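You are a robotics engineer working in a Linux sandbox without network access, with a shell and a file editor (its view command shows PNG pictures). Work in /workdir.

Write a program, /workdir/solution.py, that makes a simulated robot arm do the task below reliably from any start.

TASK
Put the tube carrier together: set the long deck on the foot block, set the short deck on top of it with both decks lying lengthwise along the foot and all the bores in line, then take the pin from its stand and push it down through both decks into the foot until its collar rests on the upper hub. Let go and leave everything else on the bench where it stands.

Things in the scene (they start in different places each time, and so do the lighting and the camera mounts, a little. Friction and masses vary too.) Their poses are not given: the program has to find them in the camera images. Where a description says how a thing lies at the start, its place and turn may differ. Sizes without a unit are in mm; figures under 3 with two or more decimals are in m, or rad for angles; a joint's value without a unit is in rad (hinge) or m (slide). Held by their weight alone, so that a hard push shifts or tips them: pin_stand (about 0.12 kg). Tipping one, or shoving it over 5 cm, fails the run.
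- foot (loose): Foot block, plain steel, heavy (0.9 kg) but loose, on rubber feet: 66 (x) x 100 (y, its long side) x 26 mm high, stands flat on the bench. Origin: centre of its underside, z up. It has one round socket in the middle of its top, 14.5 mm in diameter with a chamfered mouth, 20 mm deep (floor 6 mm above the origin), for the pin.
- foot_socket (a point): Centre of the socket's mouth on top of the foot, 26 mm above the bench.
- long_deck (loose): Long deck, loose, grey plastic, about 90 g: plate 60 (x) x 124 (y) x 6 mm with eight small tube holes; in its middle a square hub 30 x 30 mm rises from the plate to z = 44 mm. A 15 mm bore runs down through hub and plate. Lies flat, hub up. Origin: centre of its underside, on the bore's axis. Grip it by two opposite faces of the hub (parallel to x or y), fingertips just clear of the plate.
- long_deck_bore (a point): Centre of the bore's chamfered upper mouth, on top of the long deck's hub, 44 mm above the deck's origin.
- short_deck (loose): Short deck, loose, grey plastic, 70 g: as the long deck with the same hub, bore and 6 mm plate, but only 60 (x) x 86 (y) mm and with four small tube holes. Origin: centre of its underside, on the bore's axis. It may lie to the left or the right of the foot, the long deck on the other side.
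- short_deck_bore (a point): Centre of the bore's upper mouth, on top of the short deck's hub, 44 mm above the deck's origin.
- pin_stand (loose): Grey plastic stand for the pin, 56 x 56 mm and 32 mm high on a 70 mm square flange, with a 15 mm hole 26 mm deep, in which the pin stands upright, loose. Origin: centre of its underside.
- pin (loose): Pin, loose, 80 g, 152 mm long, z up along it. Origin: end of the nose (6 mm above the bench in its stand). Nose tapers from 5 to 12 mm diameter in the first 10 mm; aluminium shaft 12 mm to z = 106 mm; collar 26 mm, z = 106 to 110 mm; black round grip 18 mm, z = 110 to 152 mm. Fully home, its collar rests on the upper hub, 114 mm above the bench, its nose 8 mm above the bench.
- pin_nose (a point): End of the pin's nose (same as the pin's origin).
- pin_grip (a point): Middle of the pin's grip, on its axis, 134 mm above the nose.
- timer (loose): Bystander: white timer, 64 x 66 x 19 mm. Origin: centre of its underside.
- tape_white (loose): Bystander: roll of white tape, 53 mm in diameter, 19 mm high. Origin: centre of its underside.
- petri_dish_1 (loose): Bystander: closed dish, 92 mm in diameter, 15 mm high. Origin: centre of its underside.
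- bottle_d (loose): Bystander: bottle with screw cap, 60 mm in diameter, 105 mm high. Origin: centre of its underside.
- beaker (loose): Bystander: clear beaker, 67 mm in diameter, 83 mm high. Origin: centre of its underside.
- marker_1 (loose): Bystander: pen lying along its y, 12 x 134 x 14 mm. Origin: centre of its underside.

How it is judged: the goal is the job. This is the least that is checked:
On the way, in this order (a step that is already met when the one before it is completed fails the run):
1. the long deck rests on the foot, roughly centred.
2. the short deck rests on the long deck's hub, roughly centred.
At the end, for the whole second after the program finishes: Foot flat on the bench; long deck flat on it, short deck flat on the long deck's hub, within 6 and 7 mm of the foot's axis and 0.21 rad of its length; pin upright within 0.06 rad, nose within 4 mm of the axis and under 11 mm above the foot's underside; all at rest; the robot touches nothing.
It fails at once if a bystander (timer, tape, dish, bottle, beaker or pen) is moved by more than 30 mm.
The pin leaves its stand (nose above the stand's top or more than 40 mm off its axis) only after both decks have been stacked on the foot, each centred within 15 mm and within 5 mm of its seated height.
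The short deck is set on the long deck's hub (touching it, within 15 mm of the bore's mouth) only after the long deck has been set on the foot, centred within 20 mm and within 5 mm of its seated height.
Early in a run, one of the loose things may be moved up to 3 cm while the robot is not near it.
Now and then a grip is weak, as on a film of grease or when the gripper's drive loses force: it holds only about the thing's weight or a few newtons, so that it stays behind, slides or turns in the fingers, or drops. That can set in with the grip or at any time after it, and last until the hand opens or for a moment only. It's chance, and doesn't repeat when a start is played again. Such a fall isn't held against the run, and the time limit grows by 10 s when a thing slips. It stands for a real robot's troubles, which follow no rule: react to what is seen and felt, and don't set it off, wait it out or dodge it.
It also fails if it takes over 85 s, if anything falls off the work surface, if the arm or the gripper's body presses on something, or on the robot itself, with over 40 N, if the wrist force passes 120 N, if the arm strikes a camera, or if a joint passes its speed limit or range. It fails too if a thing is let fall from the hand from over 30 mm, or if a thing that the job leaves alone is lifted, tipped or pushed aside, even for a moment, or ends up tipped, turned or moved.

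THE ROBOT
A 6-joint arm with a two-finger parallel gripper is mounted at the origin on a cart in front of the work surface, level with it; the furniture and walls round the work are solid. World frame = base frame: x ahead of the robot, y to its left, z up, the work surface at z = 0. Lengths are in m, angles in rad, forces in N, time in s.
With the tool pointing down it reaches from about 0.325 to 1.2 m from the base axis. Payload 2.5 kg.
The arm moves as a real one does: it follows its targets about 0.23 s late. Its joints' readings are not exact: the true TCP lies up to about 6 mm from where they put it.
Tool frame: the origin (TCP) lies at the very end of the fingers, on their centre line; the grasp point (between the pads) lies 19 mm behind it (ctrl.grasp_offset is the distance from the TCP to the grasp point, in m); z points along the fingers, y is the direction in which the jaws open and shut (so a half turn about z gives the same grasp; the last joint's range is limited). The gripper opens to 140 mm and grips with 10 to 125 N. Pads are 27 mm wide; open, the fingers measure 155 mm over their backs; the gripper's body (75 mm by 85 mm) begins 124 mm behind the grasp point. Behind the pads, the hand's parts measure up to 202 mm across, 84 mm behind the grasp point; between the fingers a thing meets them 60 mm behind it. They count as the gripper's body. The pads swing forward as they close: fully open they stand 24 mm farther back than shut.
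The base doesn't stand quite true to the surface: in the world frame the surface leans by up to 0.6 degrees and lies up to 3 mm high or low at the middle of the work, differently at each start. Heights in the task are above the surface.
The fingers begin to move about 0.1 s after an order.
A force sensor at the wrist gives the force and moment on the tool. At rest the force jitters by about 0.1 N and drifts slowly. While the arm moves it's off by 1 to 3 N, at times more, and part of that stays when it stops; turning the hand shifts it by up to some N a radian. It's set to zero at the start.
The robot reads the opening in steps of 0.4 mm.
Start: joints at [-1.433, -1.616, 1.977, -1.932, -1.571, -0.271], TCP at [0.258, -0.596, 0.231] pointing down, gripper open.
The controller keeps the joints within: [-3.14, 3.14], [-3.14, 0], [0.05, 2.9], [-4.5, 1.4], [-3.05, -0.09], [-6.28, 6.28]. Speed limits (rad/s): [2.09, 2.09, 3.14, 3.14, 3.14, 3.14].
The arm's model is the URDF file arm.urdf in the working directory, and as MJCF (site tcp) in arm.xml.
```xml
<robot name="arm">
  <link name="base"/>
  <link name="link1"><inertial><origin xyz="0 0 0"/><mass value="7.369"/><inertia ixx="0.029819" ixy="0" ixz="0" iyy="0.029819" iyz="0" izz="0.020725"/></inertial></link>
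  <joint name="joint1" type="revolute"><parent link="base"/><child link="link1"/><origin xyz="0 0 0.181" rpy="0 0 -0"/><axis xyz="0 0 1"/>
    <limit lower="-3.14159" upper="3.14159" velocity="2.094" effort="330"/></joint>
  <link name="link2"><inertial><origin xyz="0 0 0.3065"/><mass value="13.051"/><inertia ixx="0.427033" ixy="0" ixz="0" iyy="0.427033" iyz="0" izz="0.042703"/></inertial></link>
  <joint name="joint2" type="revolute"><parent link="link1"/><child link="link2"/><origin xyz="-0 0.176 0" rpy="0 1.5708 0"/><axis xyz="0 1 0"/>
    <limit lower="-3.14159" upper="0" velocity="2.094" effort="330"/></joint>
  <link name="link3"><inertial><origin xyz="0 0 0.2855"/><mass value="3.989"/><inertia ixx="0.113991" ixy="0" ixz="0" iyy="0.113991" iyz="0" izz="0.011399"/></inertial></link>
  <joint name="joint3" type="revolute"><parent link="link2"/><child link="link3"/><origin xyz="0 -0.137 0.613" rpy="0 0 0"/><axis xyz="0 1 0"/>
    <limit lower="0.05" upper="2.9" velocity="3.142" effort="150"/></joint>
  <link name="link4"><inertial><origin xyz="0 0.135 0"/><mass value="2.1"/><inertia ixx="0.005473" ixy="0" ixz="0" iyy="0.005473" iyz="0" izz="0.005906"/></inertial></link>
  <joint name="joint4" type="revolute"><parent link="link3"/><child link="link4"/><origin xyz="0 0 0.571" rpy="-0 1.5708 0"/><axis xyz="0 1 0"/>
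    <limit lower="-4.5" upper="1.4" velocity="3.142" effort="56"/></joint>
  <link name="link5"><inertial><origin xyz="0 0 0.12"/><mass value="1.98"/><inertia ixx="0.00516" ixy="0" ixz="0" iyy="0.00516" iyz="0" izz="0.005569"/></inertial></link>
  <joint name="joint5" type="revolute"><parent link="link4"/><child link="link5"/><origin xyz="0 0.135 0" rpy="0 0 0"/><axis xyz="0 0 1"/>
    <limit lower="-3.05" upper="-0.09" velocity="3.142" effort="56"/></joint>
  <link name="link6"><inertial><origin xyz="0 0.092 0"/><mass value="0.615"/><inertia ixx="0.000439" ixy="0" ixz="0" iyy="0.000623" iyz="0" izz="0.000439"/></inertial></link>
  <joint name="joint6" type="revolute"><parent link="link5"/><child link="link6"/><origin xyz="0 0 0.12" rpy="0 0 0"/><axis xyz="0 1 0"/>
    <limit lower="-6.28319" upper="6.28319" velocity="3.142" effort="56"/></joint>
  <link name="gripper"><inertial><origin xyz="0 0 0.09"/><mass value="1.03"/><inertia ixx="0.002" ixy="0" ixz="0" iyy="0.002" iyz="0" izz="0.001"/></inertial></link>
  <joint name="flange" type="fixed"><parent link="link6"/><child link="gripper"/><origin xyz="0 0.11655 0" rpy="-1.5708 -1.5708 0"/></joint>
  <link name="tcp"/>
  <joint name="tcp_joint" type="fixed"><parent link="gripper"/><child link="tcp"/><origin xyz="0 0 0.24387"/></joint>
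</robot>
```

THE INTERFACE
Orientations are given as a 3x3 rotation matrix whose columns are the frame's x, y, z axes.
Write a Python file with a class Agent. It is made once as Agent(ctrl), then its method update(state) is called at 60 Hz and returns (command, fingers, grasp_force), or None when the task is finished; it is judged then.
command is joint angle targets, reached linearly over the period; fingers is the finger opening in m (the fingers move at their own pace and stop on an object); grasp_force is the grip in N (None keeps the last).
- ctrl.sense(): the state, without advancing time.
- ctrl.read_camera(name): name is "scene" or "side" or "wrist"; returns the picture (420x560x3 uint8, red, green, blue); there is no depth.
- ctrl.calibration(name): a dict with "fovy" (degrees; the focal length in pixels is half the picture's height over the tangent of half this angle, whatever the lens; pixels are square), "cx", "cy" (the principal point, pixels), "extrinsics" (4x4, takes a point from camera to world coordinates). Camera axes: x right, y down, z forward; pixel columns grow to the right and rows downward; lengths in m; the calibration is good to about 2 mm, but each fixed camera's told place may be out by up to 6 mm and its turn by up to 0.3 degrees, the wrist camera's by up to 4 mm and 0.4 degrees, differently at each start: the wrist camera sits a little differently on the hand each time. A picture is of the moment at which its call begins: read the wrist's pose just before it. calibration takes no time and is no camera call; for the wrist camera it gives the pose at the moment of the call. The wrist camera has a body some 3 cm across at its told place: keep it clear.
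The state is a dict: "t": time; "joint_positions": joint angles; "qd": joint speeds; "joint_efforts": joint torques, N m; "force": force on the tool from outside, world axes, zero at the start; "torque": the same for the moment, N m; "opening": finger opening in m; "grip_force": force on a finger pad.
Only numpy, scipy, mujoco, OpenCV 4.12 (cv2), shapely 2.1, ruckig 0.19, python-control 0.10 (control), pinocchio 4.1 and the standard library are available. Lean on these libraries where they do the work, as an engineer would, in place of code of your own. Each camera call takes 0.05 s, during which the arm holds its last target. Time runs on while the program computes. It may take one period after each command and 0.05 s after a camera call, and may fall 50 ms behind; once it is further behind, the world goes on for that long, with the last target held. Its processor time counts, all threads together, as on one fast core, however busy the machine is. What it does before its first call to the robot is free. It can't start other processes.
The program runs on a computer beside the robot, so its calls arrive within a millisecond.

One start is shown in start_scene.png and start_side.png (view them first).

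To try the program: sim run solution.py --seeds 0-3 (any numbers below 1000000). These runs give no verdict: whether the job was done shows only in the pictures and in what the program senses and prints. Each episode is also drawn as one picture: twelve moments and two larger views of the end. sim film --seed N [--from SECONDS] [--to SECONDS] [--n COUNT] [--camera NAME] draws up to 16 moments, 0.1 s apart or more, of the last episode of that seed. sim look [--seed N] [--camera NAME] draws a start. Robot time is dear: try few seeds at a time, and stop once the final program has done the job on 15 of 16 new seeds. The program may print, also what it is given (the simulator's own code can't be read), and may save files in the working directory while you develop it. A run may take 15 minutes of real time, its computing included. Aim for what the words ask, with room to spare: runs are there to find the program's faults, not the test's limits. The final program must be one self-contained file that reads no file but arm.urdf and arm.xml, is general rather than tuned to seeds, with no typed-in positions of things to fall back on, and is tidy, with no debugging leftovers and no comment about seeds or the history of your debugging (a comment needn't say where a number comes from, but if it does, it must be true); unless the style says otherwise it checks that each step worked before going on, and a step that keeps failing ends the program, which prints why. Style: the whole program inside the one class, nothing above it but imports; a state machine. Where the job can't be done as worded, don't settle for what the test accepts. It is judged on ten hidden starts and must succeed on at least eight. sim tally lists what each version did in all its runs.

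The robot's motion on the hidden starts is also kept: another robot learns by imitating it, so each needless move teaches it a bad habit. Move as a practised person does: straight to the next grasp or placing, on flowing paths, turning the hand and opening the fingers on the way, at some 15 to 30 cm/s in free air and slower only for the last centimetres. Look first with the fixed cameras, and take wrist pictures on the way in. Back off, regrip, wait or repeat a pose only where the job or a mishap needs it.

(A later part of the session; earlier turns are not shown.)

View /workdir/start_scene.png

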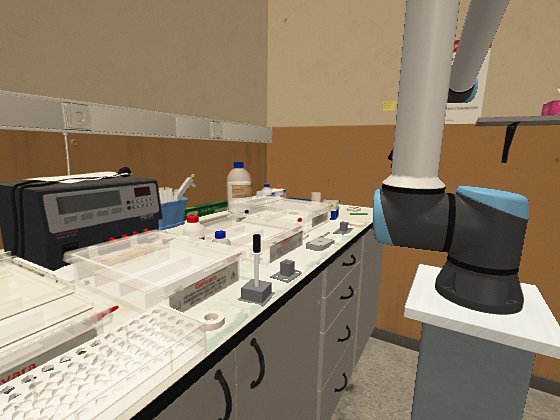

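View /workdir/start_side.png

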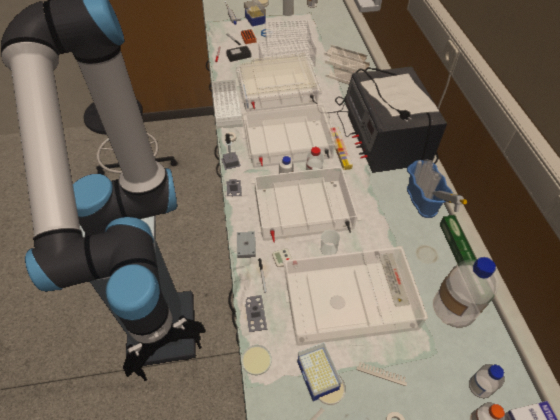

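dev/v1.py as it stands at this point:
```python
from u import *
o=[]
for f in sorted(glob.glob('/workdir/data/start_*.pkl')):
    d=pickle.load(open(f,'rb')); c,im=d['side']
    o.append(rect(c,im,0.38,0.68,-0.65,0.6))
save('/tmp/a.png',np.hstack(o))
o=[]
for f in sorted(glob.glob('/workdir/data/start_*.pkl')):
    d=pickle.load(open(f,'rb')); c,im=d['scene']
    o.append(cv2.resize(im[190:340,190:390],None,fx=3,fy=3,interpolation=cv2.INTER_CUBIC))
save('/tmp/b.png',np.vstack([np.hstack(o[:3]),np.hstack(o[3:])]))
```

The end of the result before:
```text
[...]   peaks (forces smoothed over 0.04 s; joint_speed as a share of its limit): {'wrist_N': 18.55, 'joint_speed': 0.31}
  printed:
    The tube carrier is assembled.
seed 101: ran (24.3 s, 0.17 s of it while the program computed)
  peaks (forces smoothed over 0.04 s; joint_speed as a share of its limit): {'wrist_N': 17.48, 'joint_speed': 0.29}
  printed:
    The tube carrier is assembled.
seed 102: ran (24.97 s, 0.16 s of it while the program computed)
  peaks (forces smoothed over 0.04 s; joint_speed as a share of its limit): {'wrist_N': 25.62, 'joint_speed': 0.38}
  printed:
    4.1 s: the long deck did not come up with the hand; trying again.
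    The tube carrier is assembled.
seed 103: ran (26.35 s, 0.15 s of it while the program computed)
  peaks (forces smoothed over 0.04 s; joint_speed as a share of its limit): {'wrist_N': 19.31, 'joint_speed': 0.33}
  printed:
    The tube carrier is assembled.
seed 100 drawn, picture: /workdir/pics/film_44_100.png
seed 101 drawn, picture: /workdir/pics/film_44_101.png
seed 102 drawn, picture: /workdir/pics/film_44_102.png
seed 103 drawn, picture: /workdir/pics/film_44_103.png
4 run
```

```bash
cd /workdir && cat > dev/ends.py <<'EOF'
import cv2,sys,glob,os,numpy as np
o=[]
for s in sys.argv[1:]:
    im=cv2.imread(max(glob.glob('/workdir/pics/film_*_%s.png'%s),key=os.path.getmtime))
    a=cv2.resize(im[810:970,200:400],(400,320),interpolation=cv2.INTER_CUBIC)
    b=cv2.resize(im[520:620,1010:1110],(400,400),interpolation=cv2.INTER_CUBIC)
    c=cv2.resize(im[675:1125,600:1200],(400,300),interpolation=cv2.INTER_AREA)
    cv2.putText(a,s,(5,25),0,.9,(0,0,255),2); o.append(np.vstack([a,b,c]))
cv2.imwrite('/tmp/a.png',np.hstack(o))
EOF
python dev/ends.py 100 101 102 103
```

View /tmp/a.png

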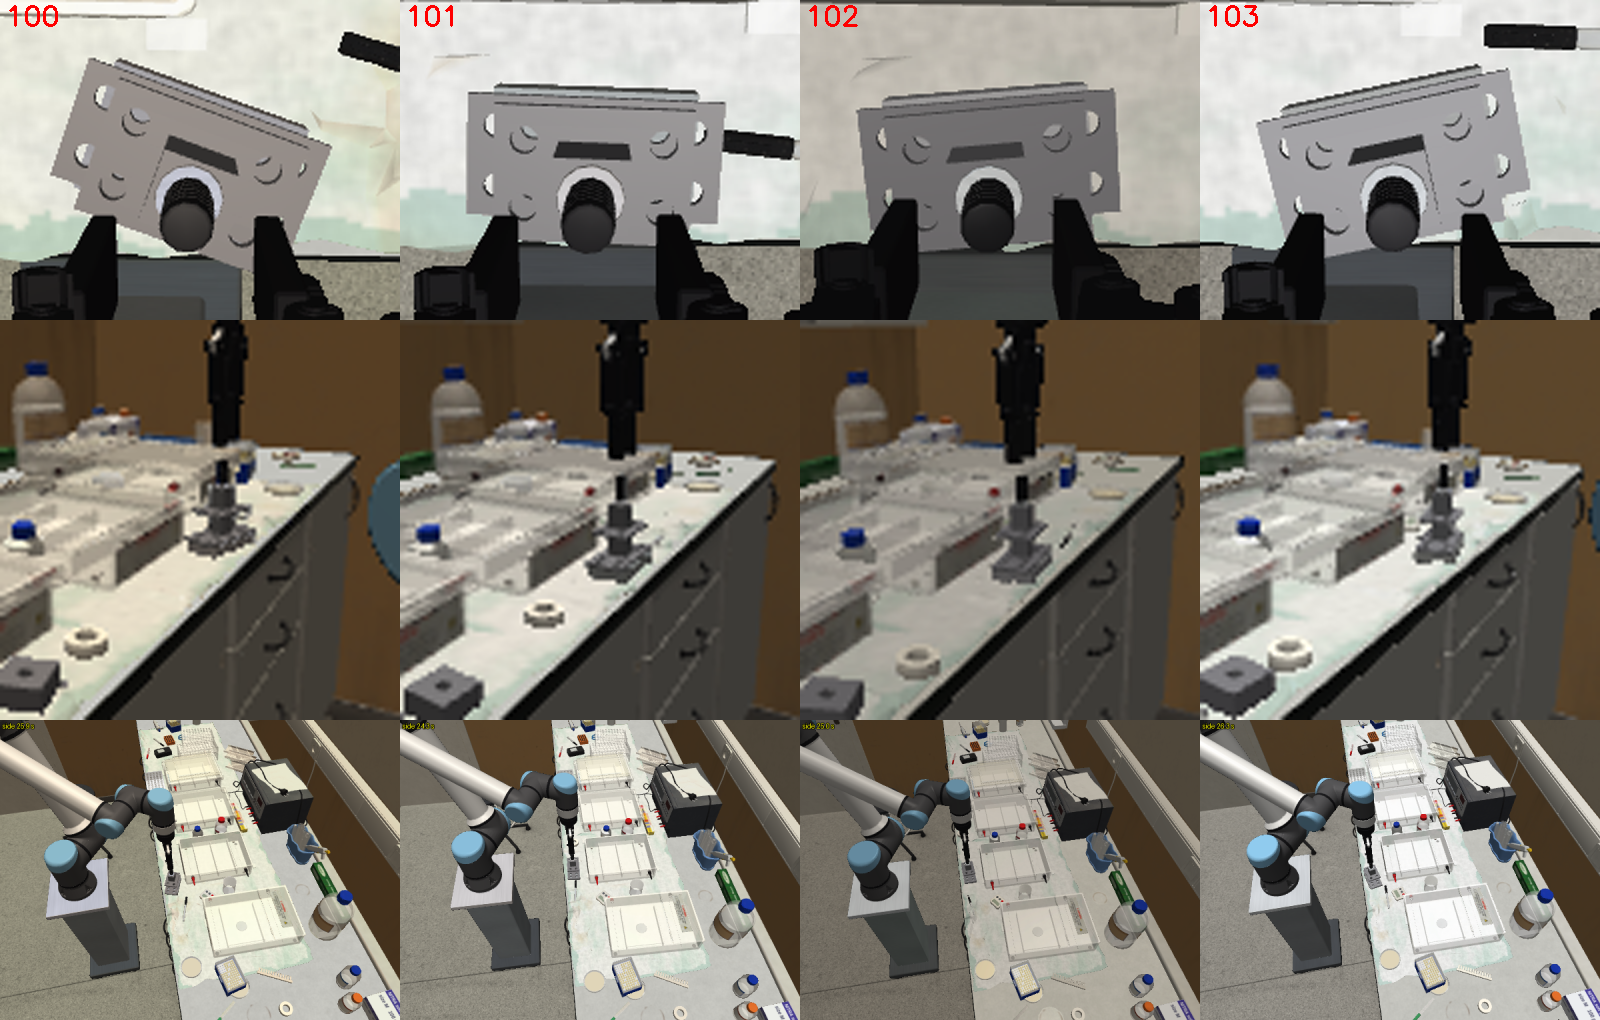

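```bash
cd /workdir && sim run solution.py --seeds 104-107; python dev/ends.py 104 105 106 107
```

View /tmp/a.png

```text
seed 104: ran (26.32 s, 0.25 s of it while the program computed)
  peaks (forces smoothed over 0.04 s; joint_speed as a share of its limit): {'wrist_N': 24.67, 'joint_speed': 0.31}
  printed:
    The tube carrier is assembled.
seed 105: ran (23.73 s, 0.37 s of it while the program computed)
  peaks (forces smoothed over 0.04 s; joint_speed as a share of its limit): {'wrist_N': 29.43, 'joint_speed': 0.28}
  printed:
    The tube carrier is assembled.
seed 106: ran (24.61 s, 0.14 s of it while the program computed)
  peaks (forces smoothed over 0.04 s; joint_speed as a share of its limit): {'wrist_N': 15.47, 'joint_speed': 0.28}
  printed:
    The tube carrier is assembled.
seed 107: ran (22.23 s, 0.17 s of it while the program computed)
  peaks (forces smoothed over 0.04 s; joint_speed as a share of its limit): {'wrist_N': 26.97, 'joint_speed': 0.44}
  printed:
    The tube carrier is assembled.
seed 104 drawn, picture: /workdir/pics/film_48_104.png
seed 105 drawn, picture: /workdir/pics/film_48_105.png
seed 106 drawn, picture: /workdir/pics/film_48_106.png
seed 107 drawn, picture: /workdir/pics/film_48_107.png
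4 run
```

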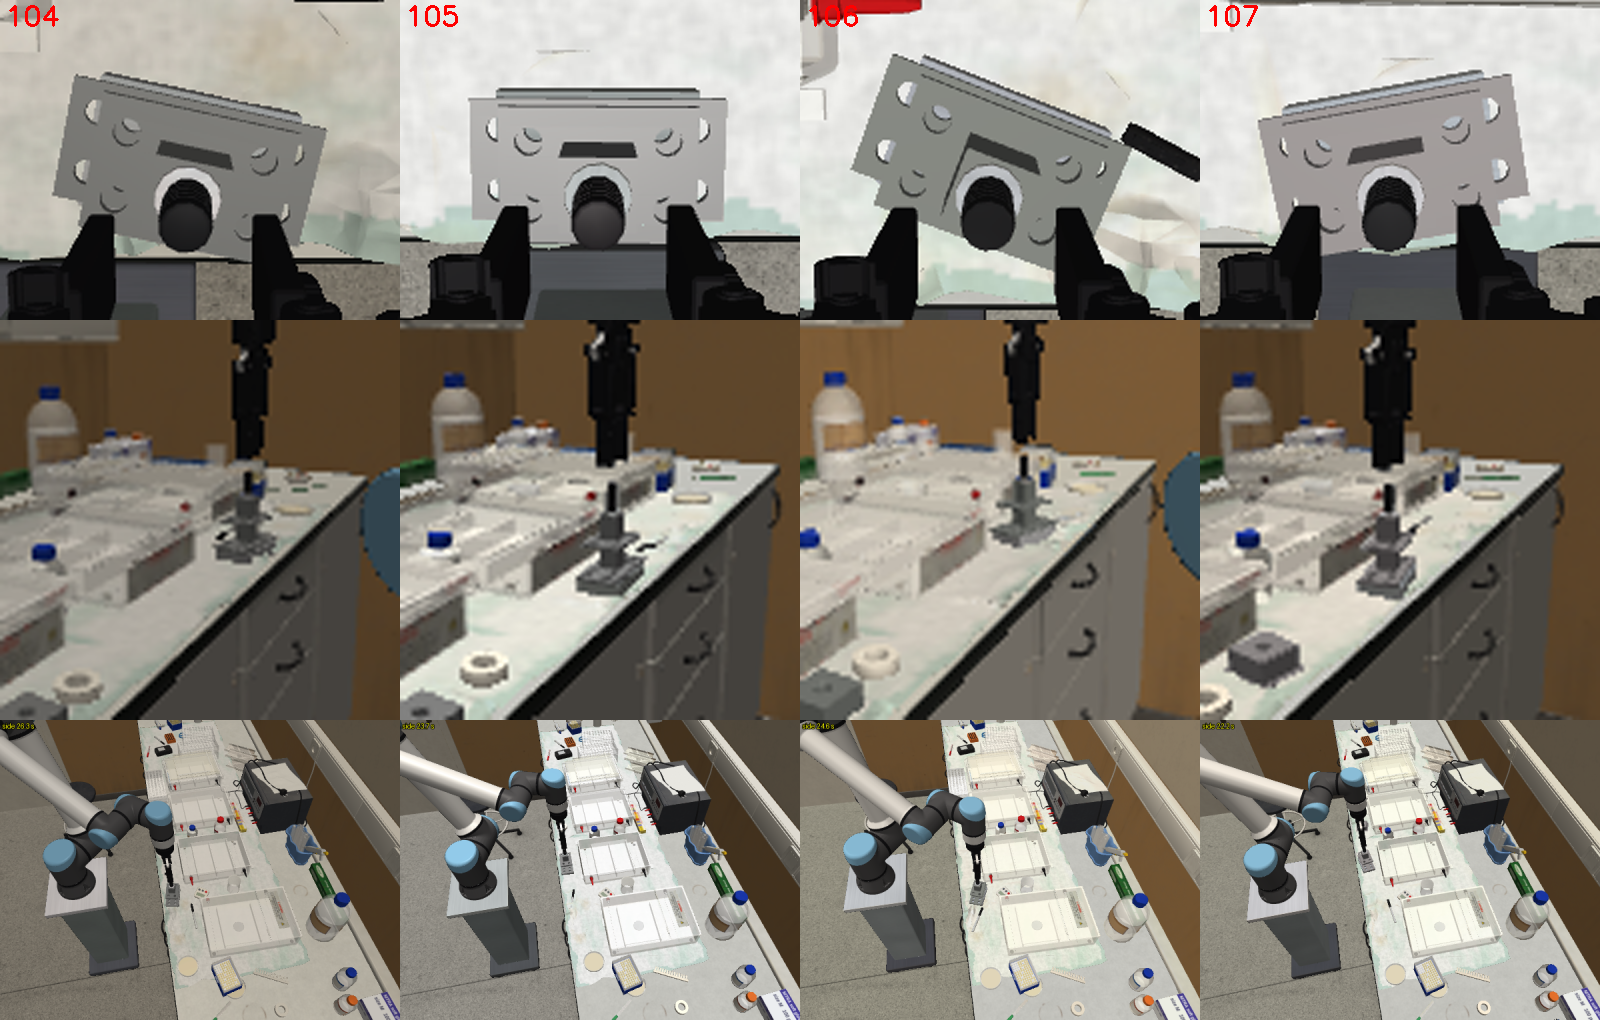

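```bash
cd /workdir && sim run solution.py --seeds 108-111; python dev/ends.py 108 109 110 111
```

View /tmp/a.png

```text
seed 108: ran (23.09 s, 0.23 s of it while the program computed)
  peaks (forces smoothed over 0.04 s; joint_speed as a share of its limit): {'wrist_N': 16.38, 'joint_speed': 0.29}
  printed:
    The tube carrier is assembled.
seed 109: ran (24.85 s, 0.23 s of it while the program computed)
  peaks (forces smoothed over 0.04 s; joint_speed as a share of its limit): {'wrist_N': 19.58, 'joint_speed': 0.35}
  printed:
    9.8 s: the short deck did not come up with the hand; trying again.
    The tube carrier is assembled.
seed 110: ran (26.07 s, 0.27 s of it while the program computed)
  peaks (forces smoothed over 0.04 s; joint_speed as a share of its limit): {'wrist_N': 17.5, 'joint_speed': 0.31}
  printed:
    The tube carrier is assembled.
seed 111: ran (31.0 s, 0.47 s of it while the program computed)
  peaks (forces smoothed over 0.04 s; joint_speed as a share of its limit): {'wrist_N': 37.15, 'joint_speed': 0.31}
  printed:
    11.9 s: the short deck did not come up with the hand; trying again.
    The tube carrier is assembled.
seed 108 drawn, picture: /workdir/pics/film_52_108.png
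seed 109 drawn, picture: /workdir/pics/film_52_109.png
seed 110 drawn, picture: /workdir/pics/film_52_110.png
seed 111 drawn, picture: /workdir/pics/film_52_111.png
4 run
```

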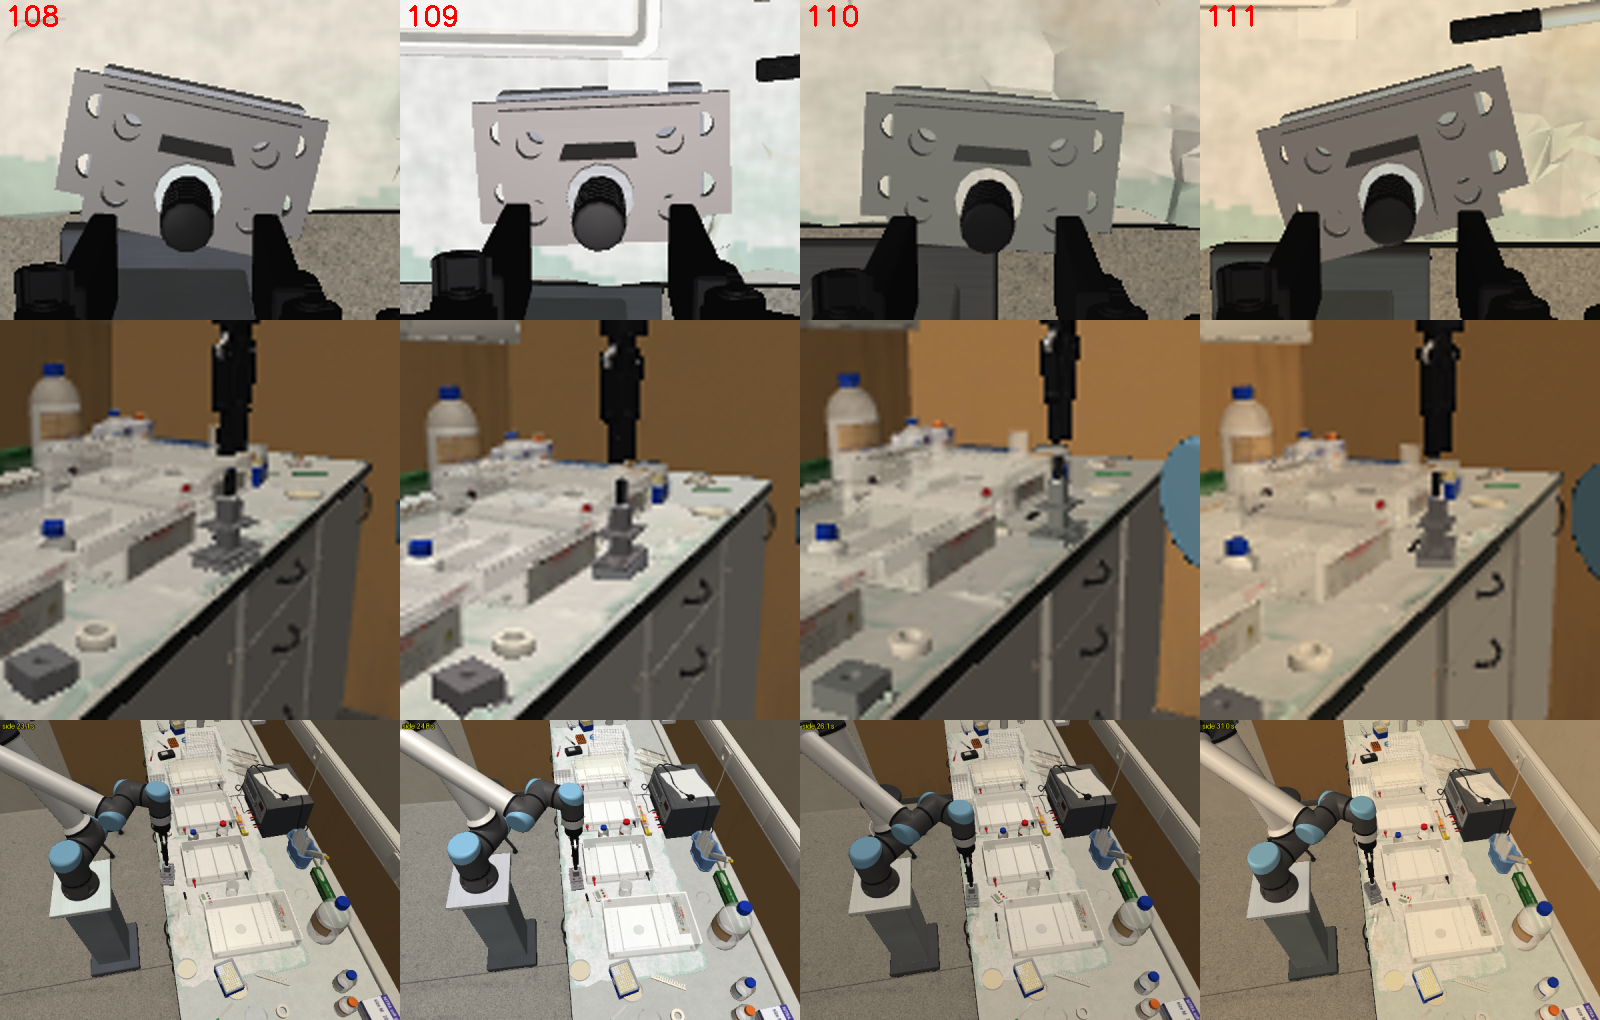

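```bash
cd /workdir && sim film --seed 111 --from 11 --to 15.5 --n 16 --camera wrist; sim run solution.py --seeds 112-115; python dev/ends.py 112 113 114 115; sim tally | tail -3; md5sum solution.py; cp $(ls -t pics/part_*_111.png | head -1) /tmp/b.png
```

View /tmp/a.png

View /tmp/b.png

```text
picture: /workdir/pics/part_4_111.png
seed 112: ran (30.66 s, 0.11 s of it while the program computed)
  peaks (forces smoothed over 0.04 s; joint_speed as a share of its limit): {'wrist_N': 15.82, 'joint_speed': 0.31}
  printed:
    12.0 s: the short deck did not come up with the hand; trying again.
    13.4 s: the short deck did not come up with the hand; trying again.
    14.9 s: the short deck did not come up with the hand; trying again.
    The tube carrier is assembled.
seed 113: ran (24.4 s, 0.13 s of it while the program computed)
  peaks (forces smoothed over 0.04 s; joint_speed as a share of its limit): {'wrist_N': 17.4, 'joint_speed': 0.28}
  printed:
    The tube carrier is assembled.
seed 114: ran (26.31 s, 0.19 s of it while the program computed)
  peaks (forces smoothed over 0.04 s; joint_speed as a share of its limit): {'wrist_N': 15.59, 'joint_speed': 0.31}
  printed:
    The tube carrier is assembled.
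seed 115: ran (24.37 s, 0.44 s of it while the program computed)
  peaks (forces smoothed over 0.04 s; joint_speed as a share of its limit): {'wrist_N': 23.98, 'joint_speed': 0.32}
  printed:
    The tube carrier is assembled.
seed 112 drawn, picture: /workdir/pics/film_56_112.png
seed 113 drawn, picture: /workdir/pics/film_56_113.png
seed 114 drawn, picture: /workdir/pics/film_56_114.png
seed 115 drawn, picture: /workdir/pics/film_56_115.png
4 run
version 10, dev/logged.py: 4 runs, on seeds 10-13; peak wrist force 127 N, highest fall 111 mm, largest shift of a thing to be left alone 6 mm
version 11, dev/logged.py: 2 runs, on seeds 10,12; peak wrist force 19 N, highest fall 42 mm, largest shift of a thing to be left alone 0 mm
version 12, solution.py as it stands: 16 runs, on seeds 100-115; peak wrist force 37 N, highest fall 2 mm, largest shift of a thing to be left alone 0 mm
9d1a0b51aa29e6de2dc99a406c056a40  solution.py
```

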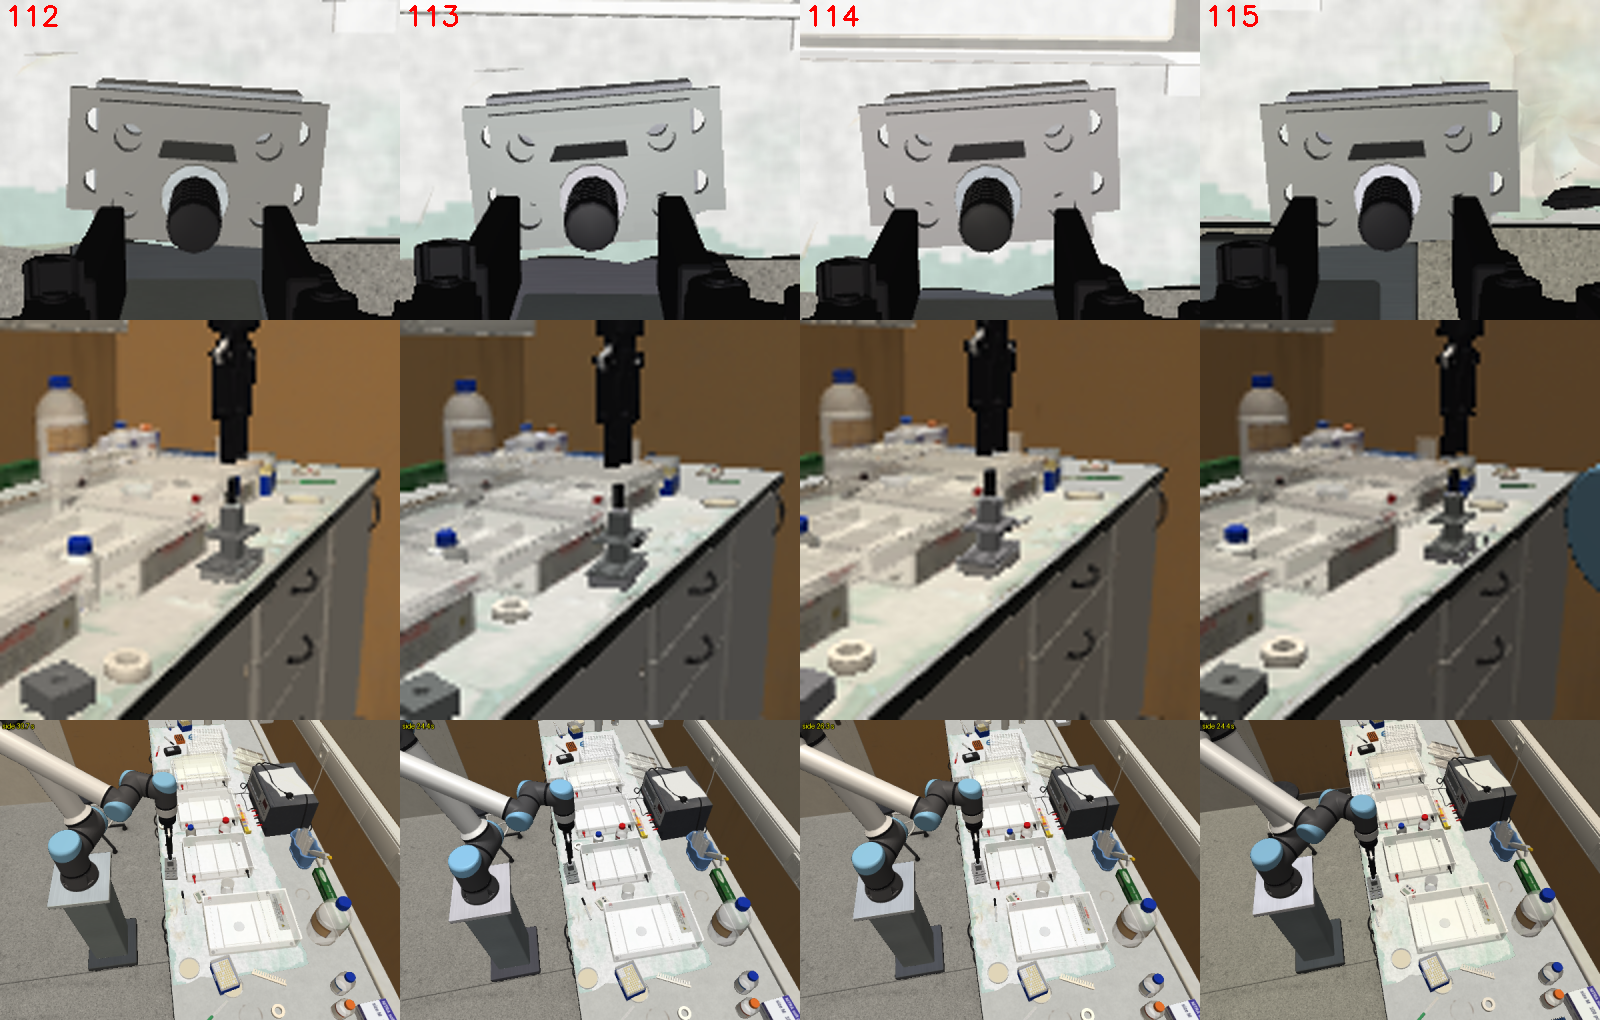

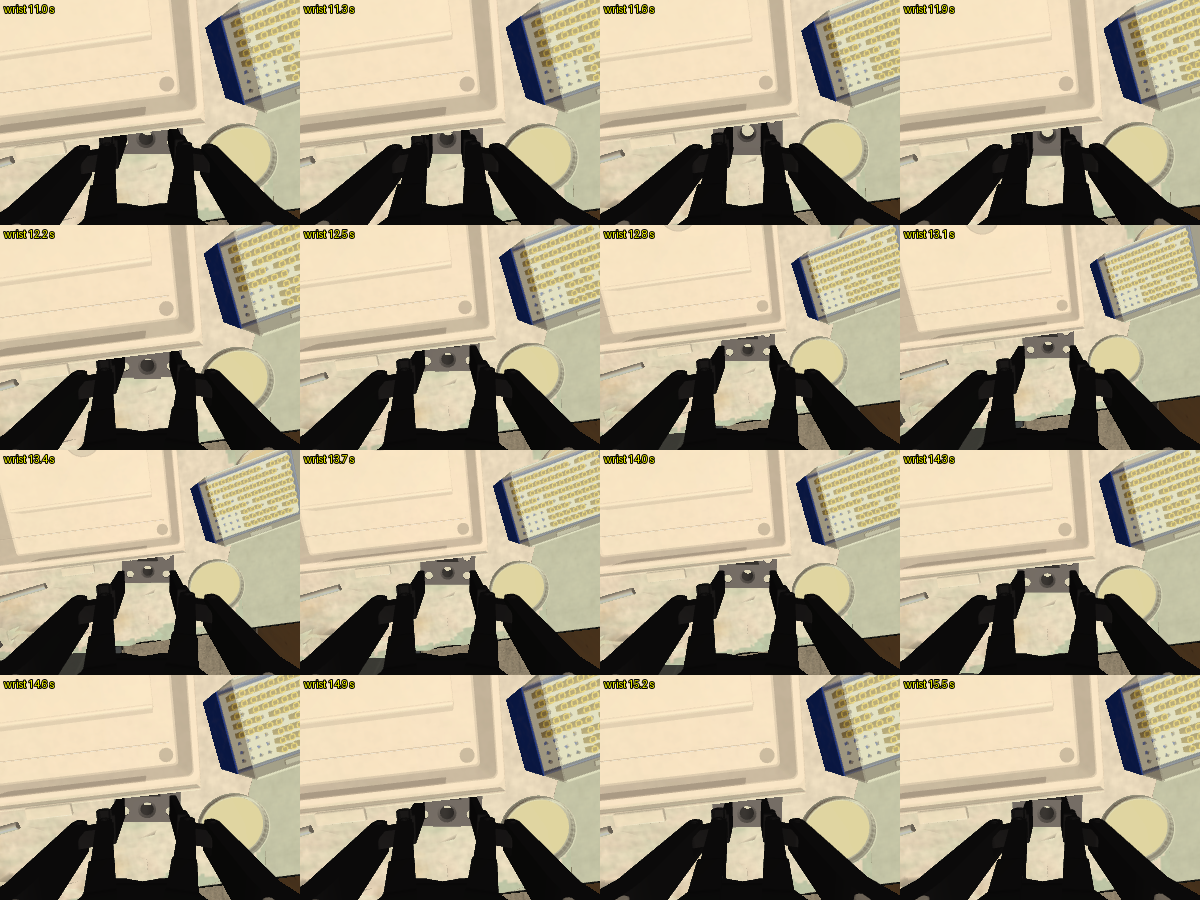

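```bash
cd /workdir && sim film --seed 112 --from 11.2 --to 16.2 --n 16 --camera wrist; cp $(ls -t pics/part_*_112.png | head -1) /tmp/a.png; sim film --seed 111 --from 11.2 --to 12.0 --n 9 --camera wrist;  cp $(ls -t pics/part_*_111.png | head -1) /tmp/b1.png; sim film --seed 111 --from 15.3 --to 16.1 --n 9 --camera wrist;  cp $(ls -t pics/part_*_111.png | head -1) /tmp/b2.png; python -c "
import cv2,numpy as np
o=[]
for f in ('/tmp/b1.png','/tmp/b2.png'):
    im=cv2.imread(f); print(im.shape); h,w=im.shape[0]//3,im.shape[1]//3
    t=[cv2.resize(im[i*h+int(h*.42):i*h+int(h*.76),j*w+int(w*.3):j*w+int(w*.68)],(456,306),interpolation=cv2.INTER_CUBIC) for i in range(3) for j in range(3)][:8]
    o+=[np.hstack(t[:4]),np.hstack(t[4:])]
cv2.imwrite('/tmp/b.png',np.vstack(o))"
```

View /tmp/a.png

View /tmp/b.png

```text
picture: /workdir/pics/part_5_112.png
picture: /workdir/pics/part_6_111.png
picture: /workdir/pics/part_7_111.png
(900, 1200, 3)
(900, 1200, 3)
```

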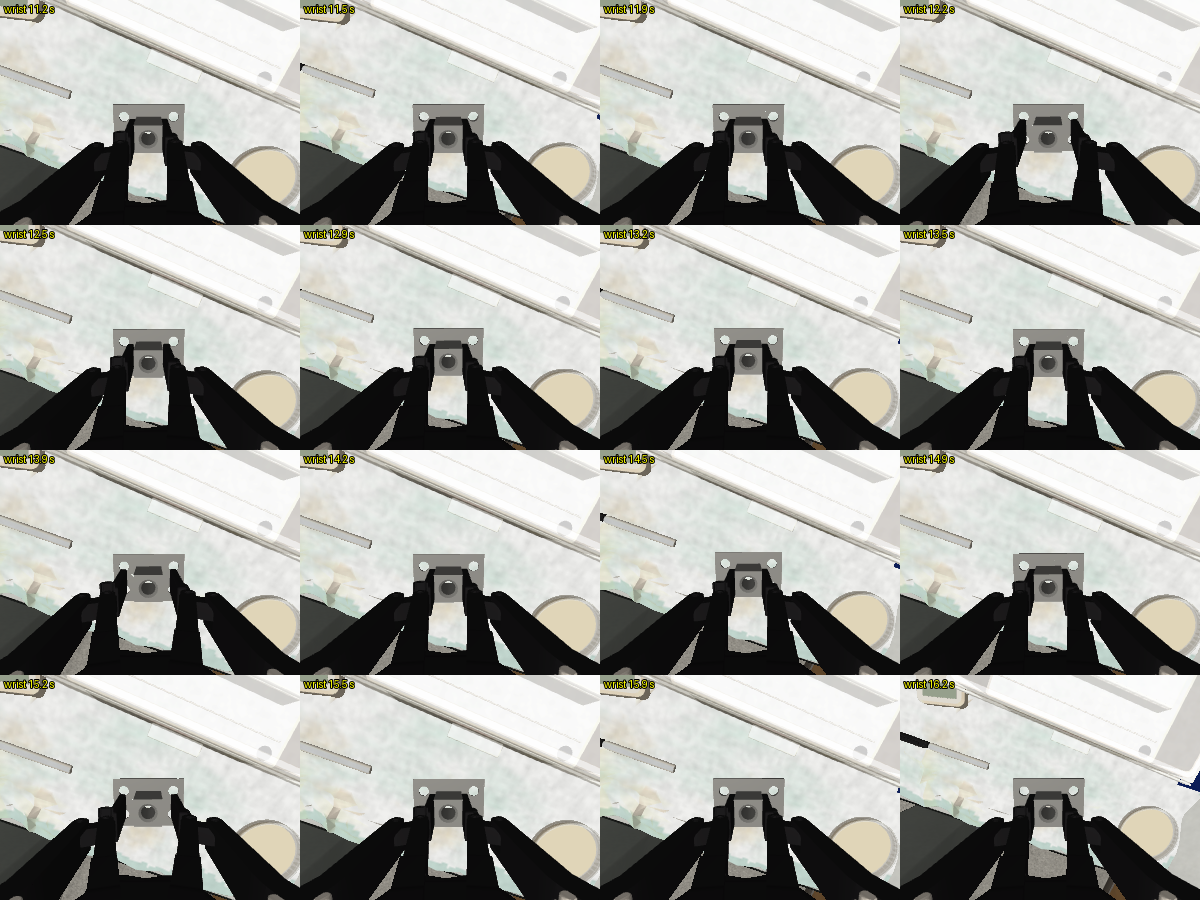

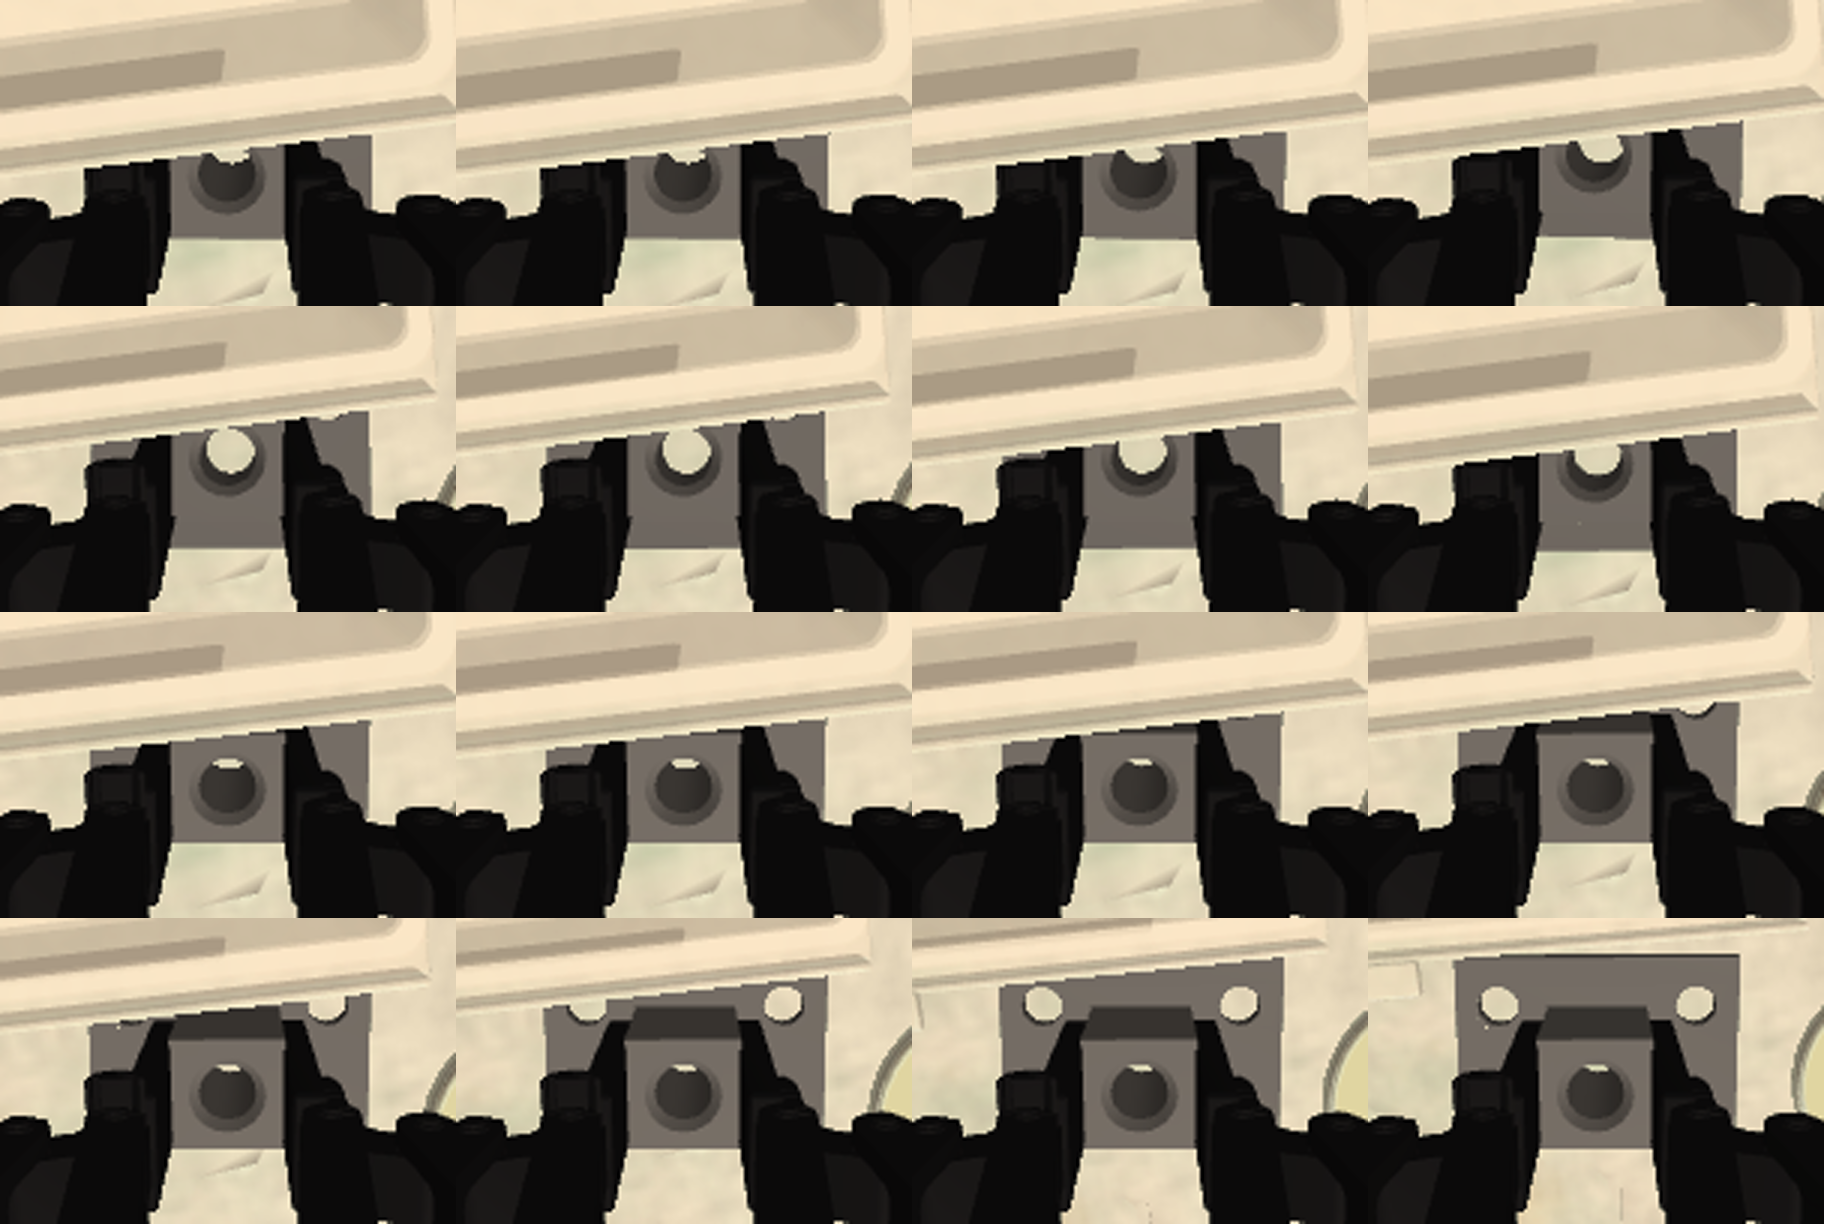

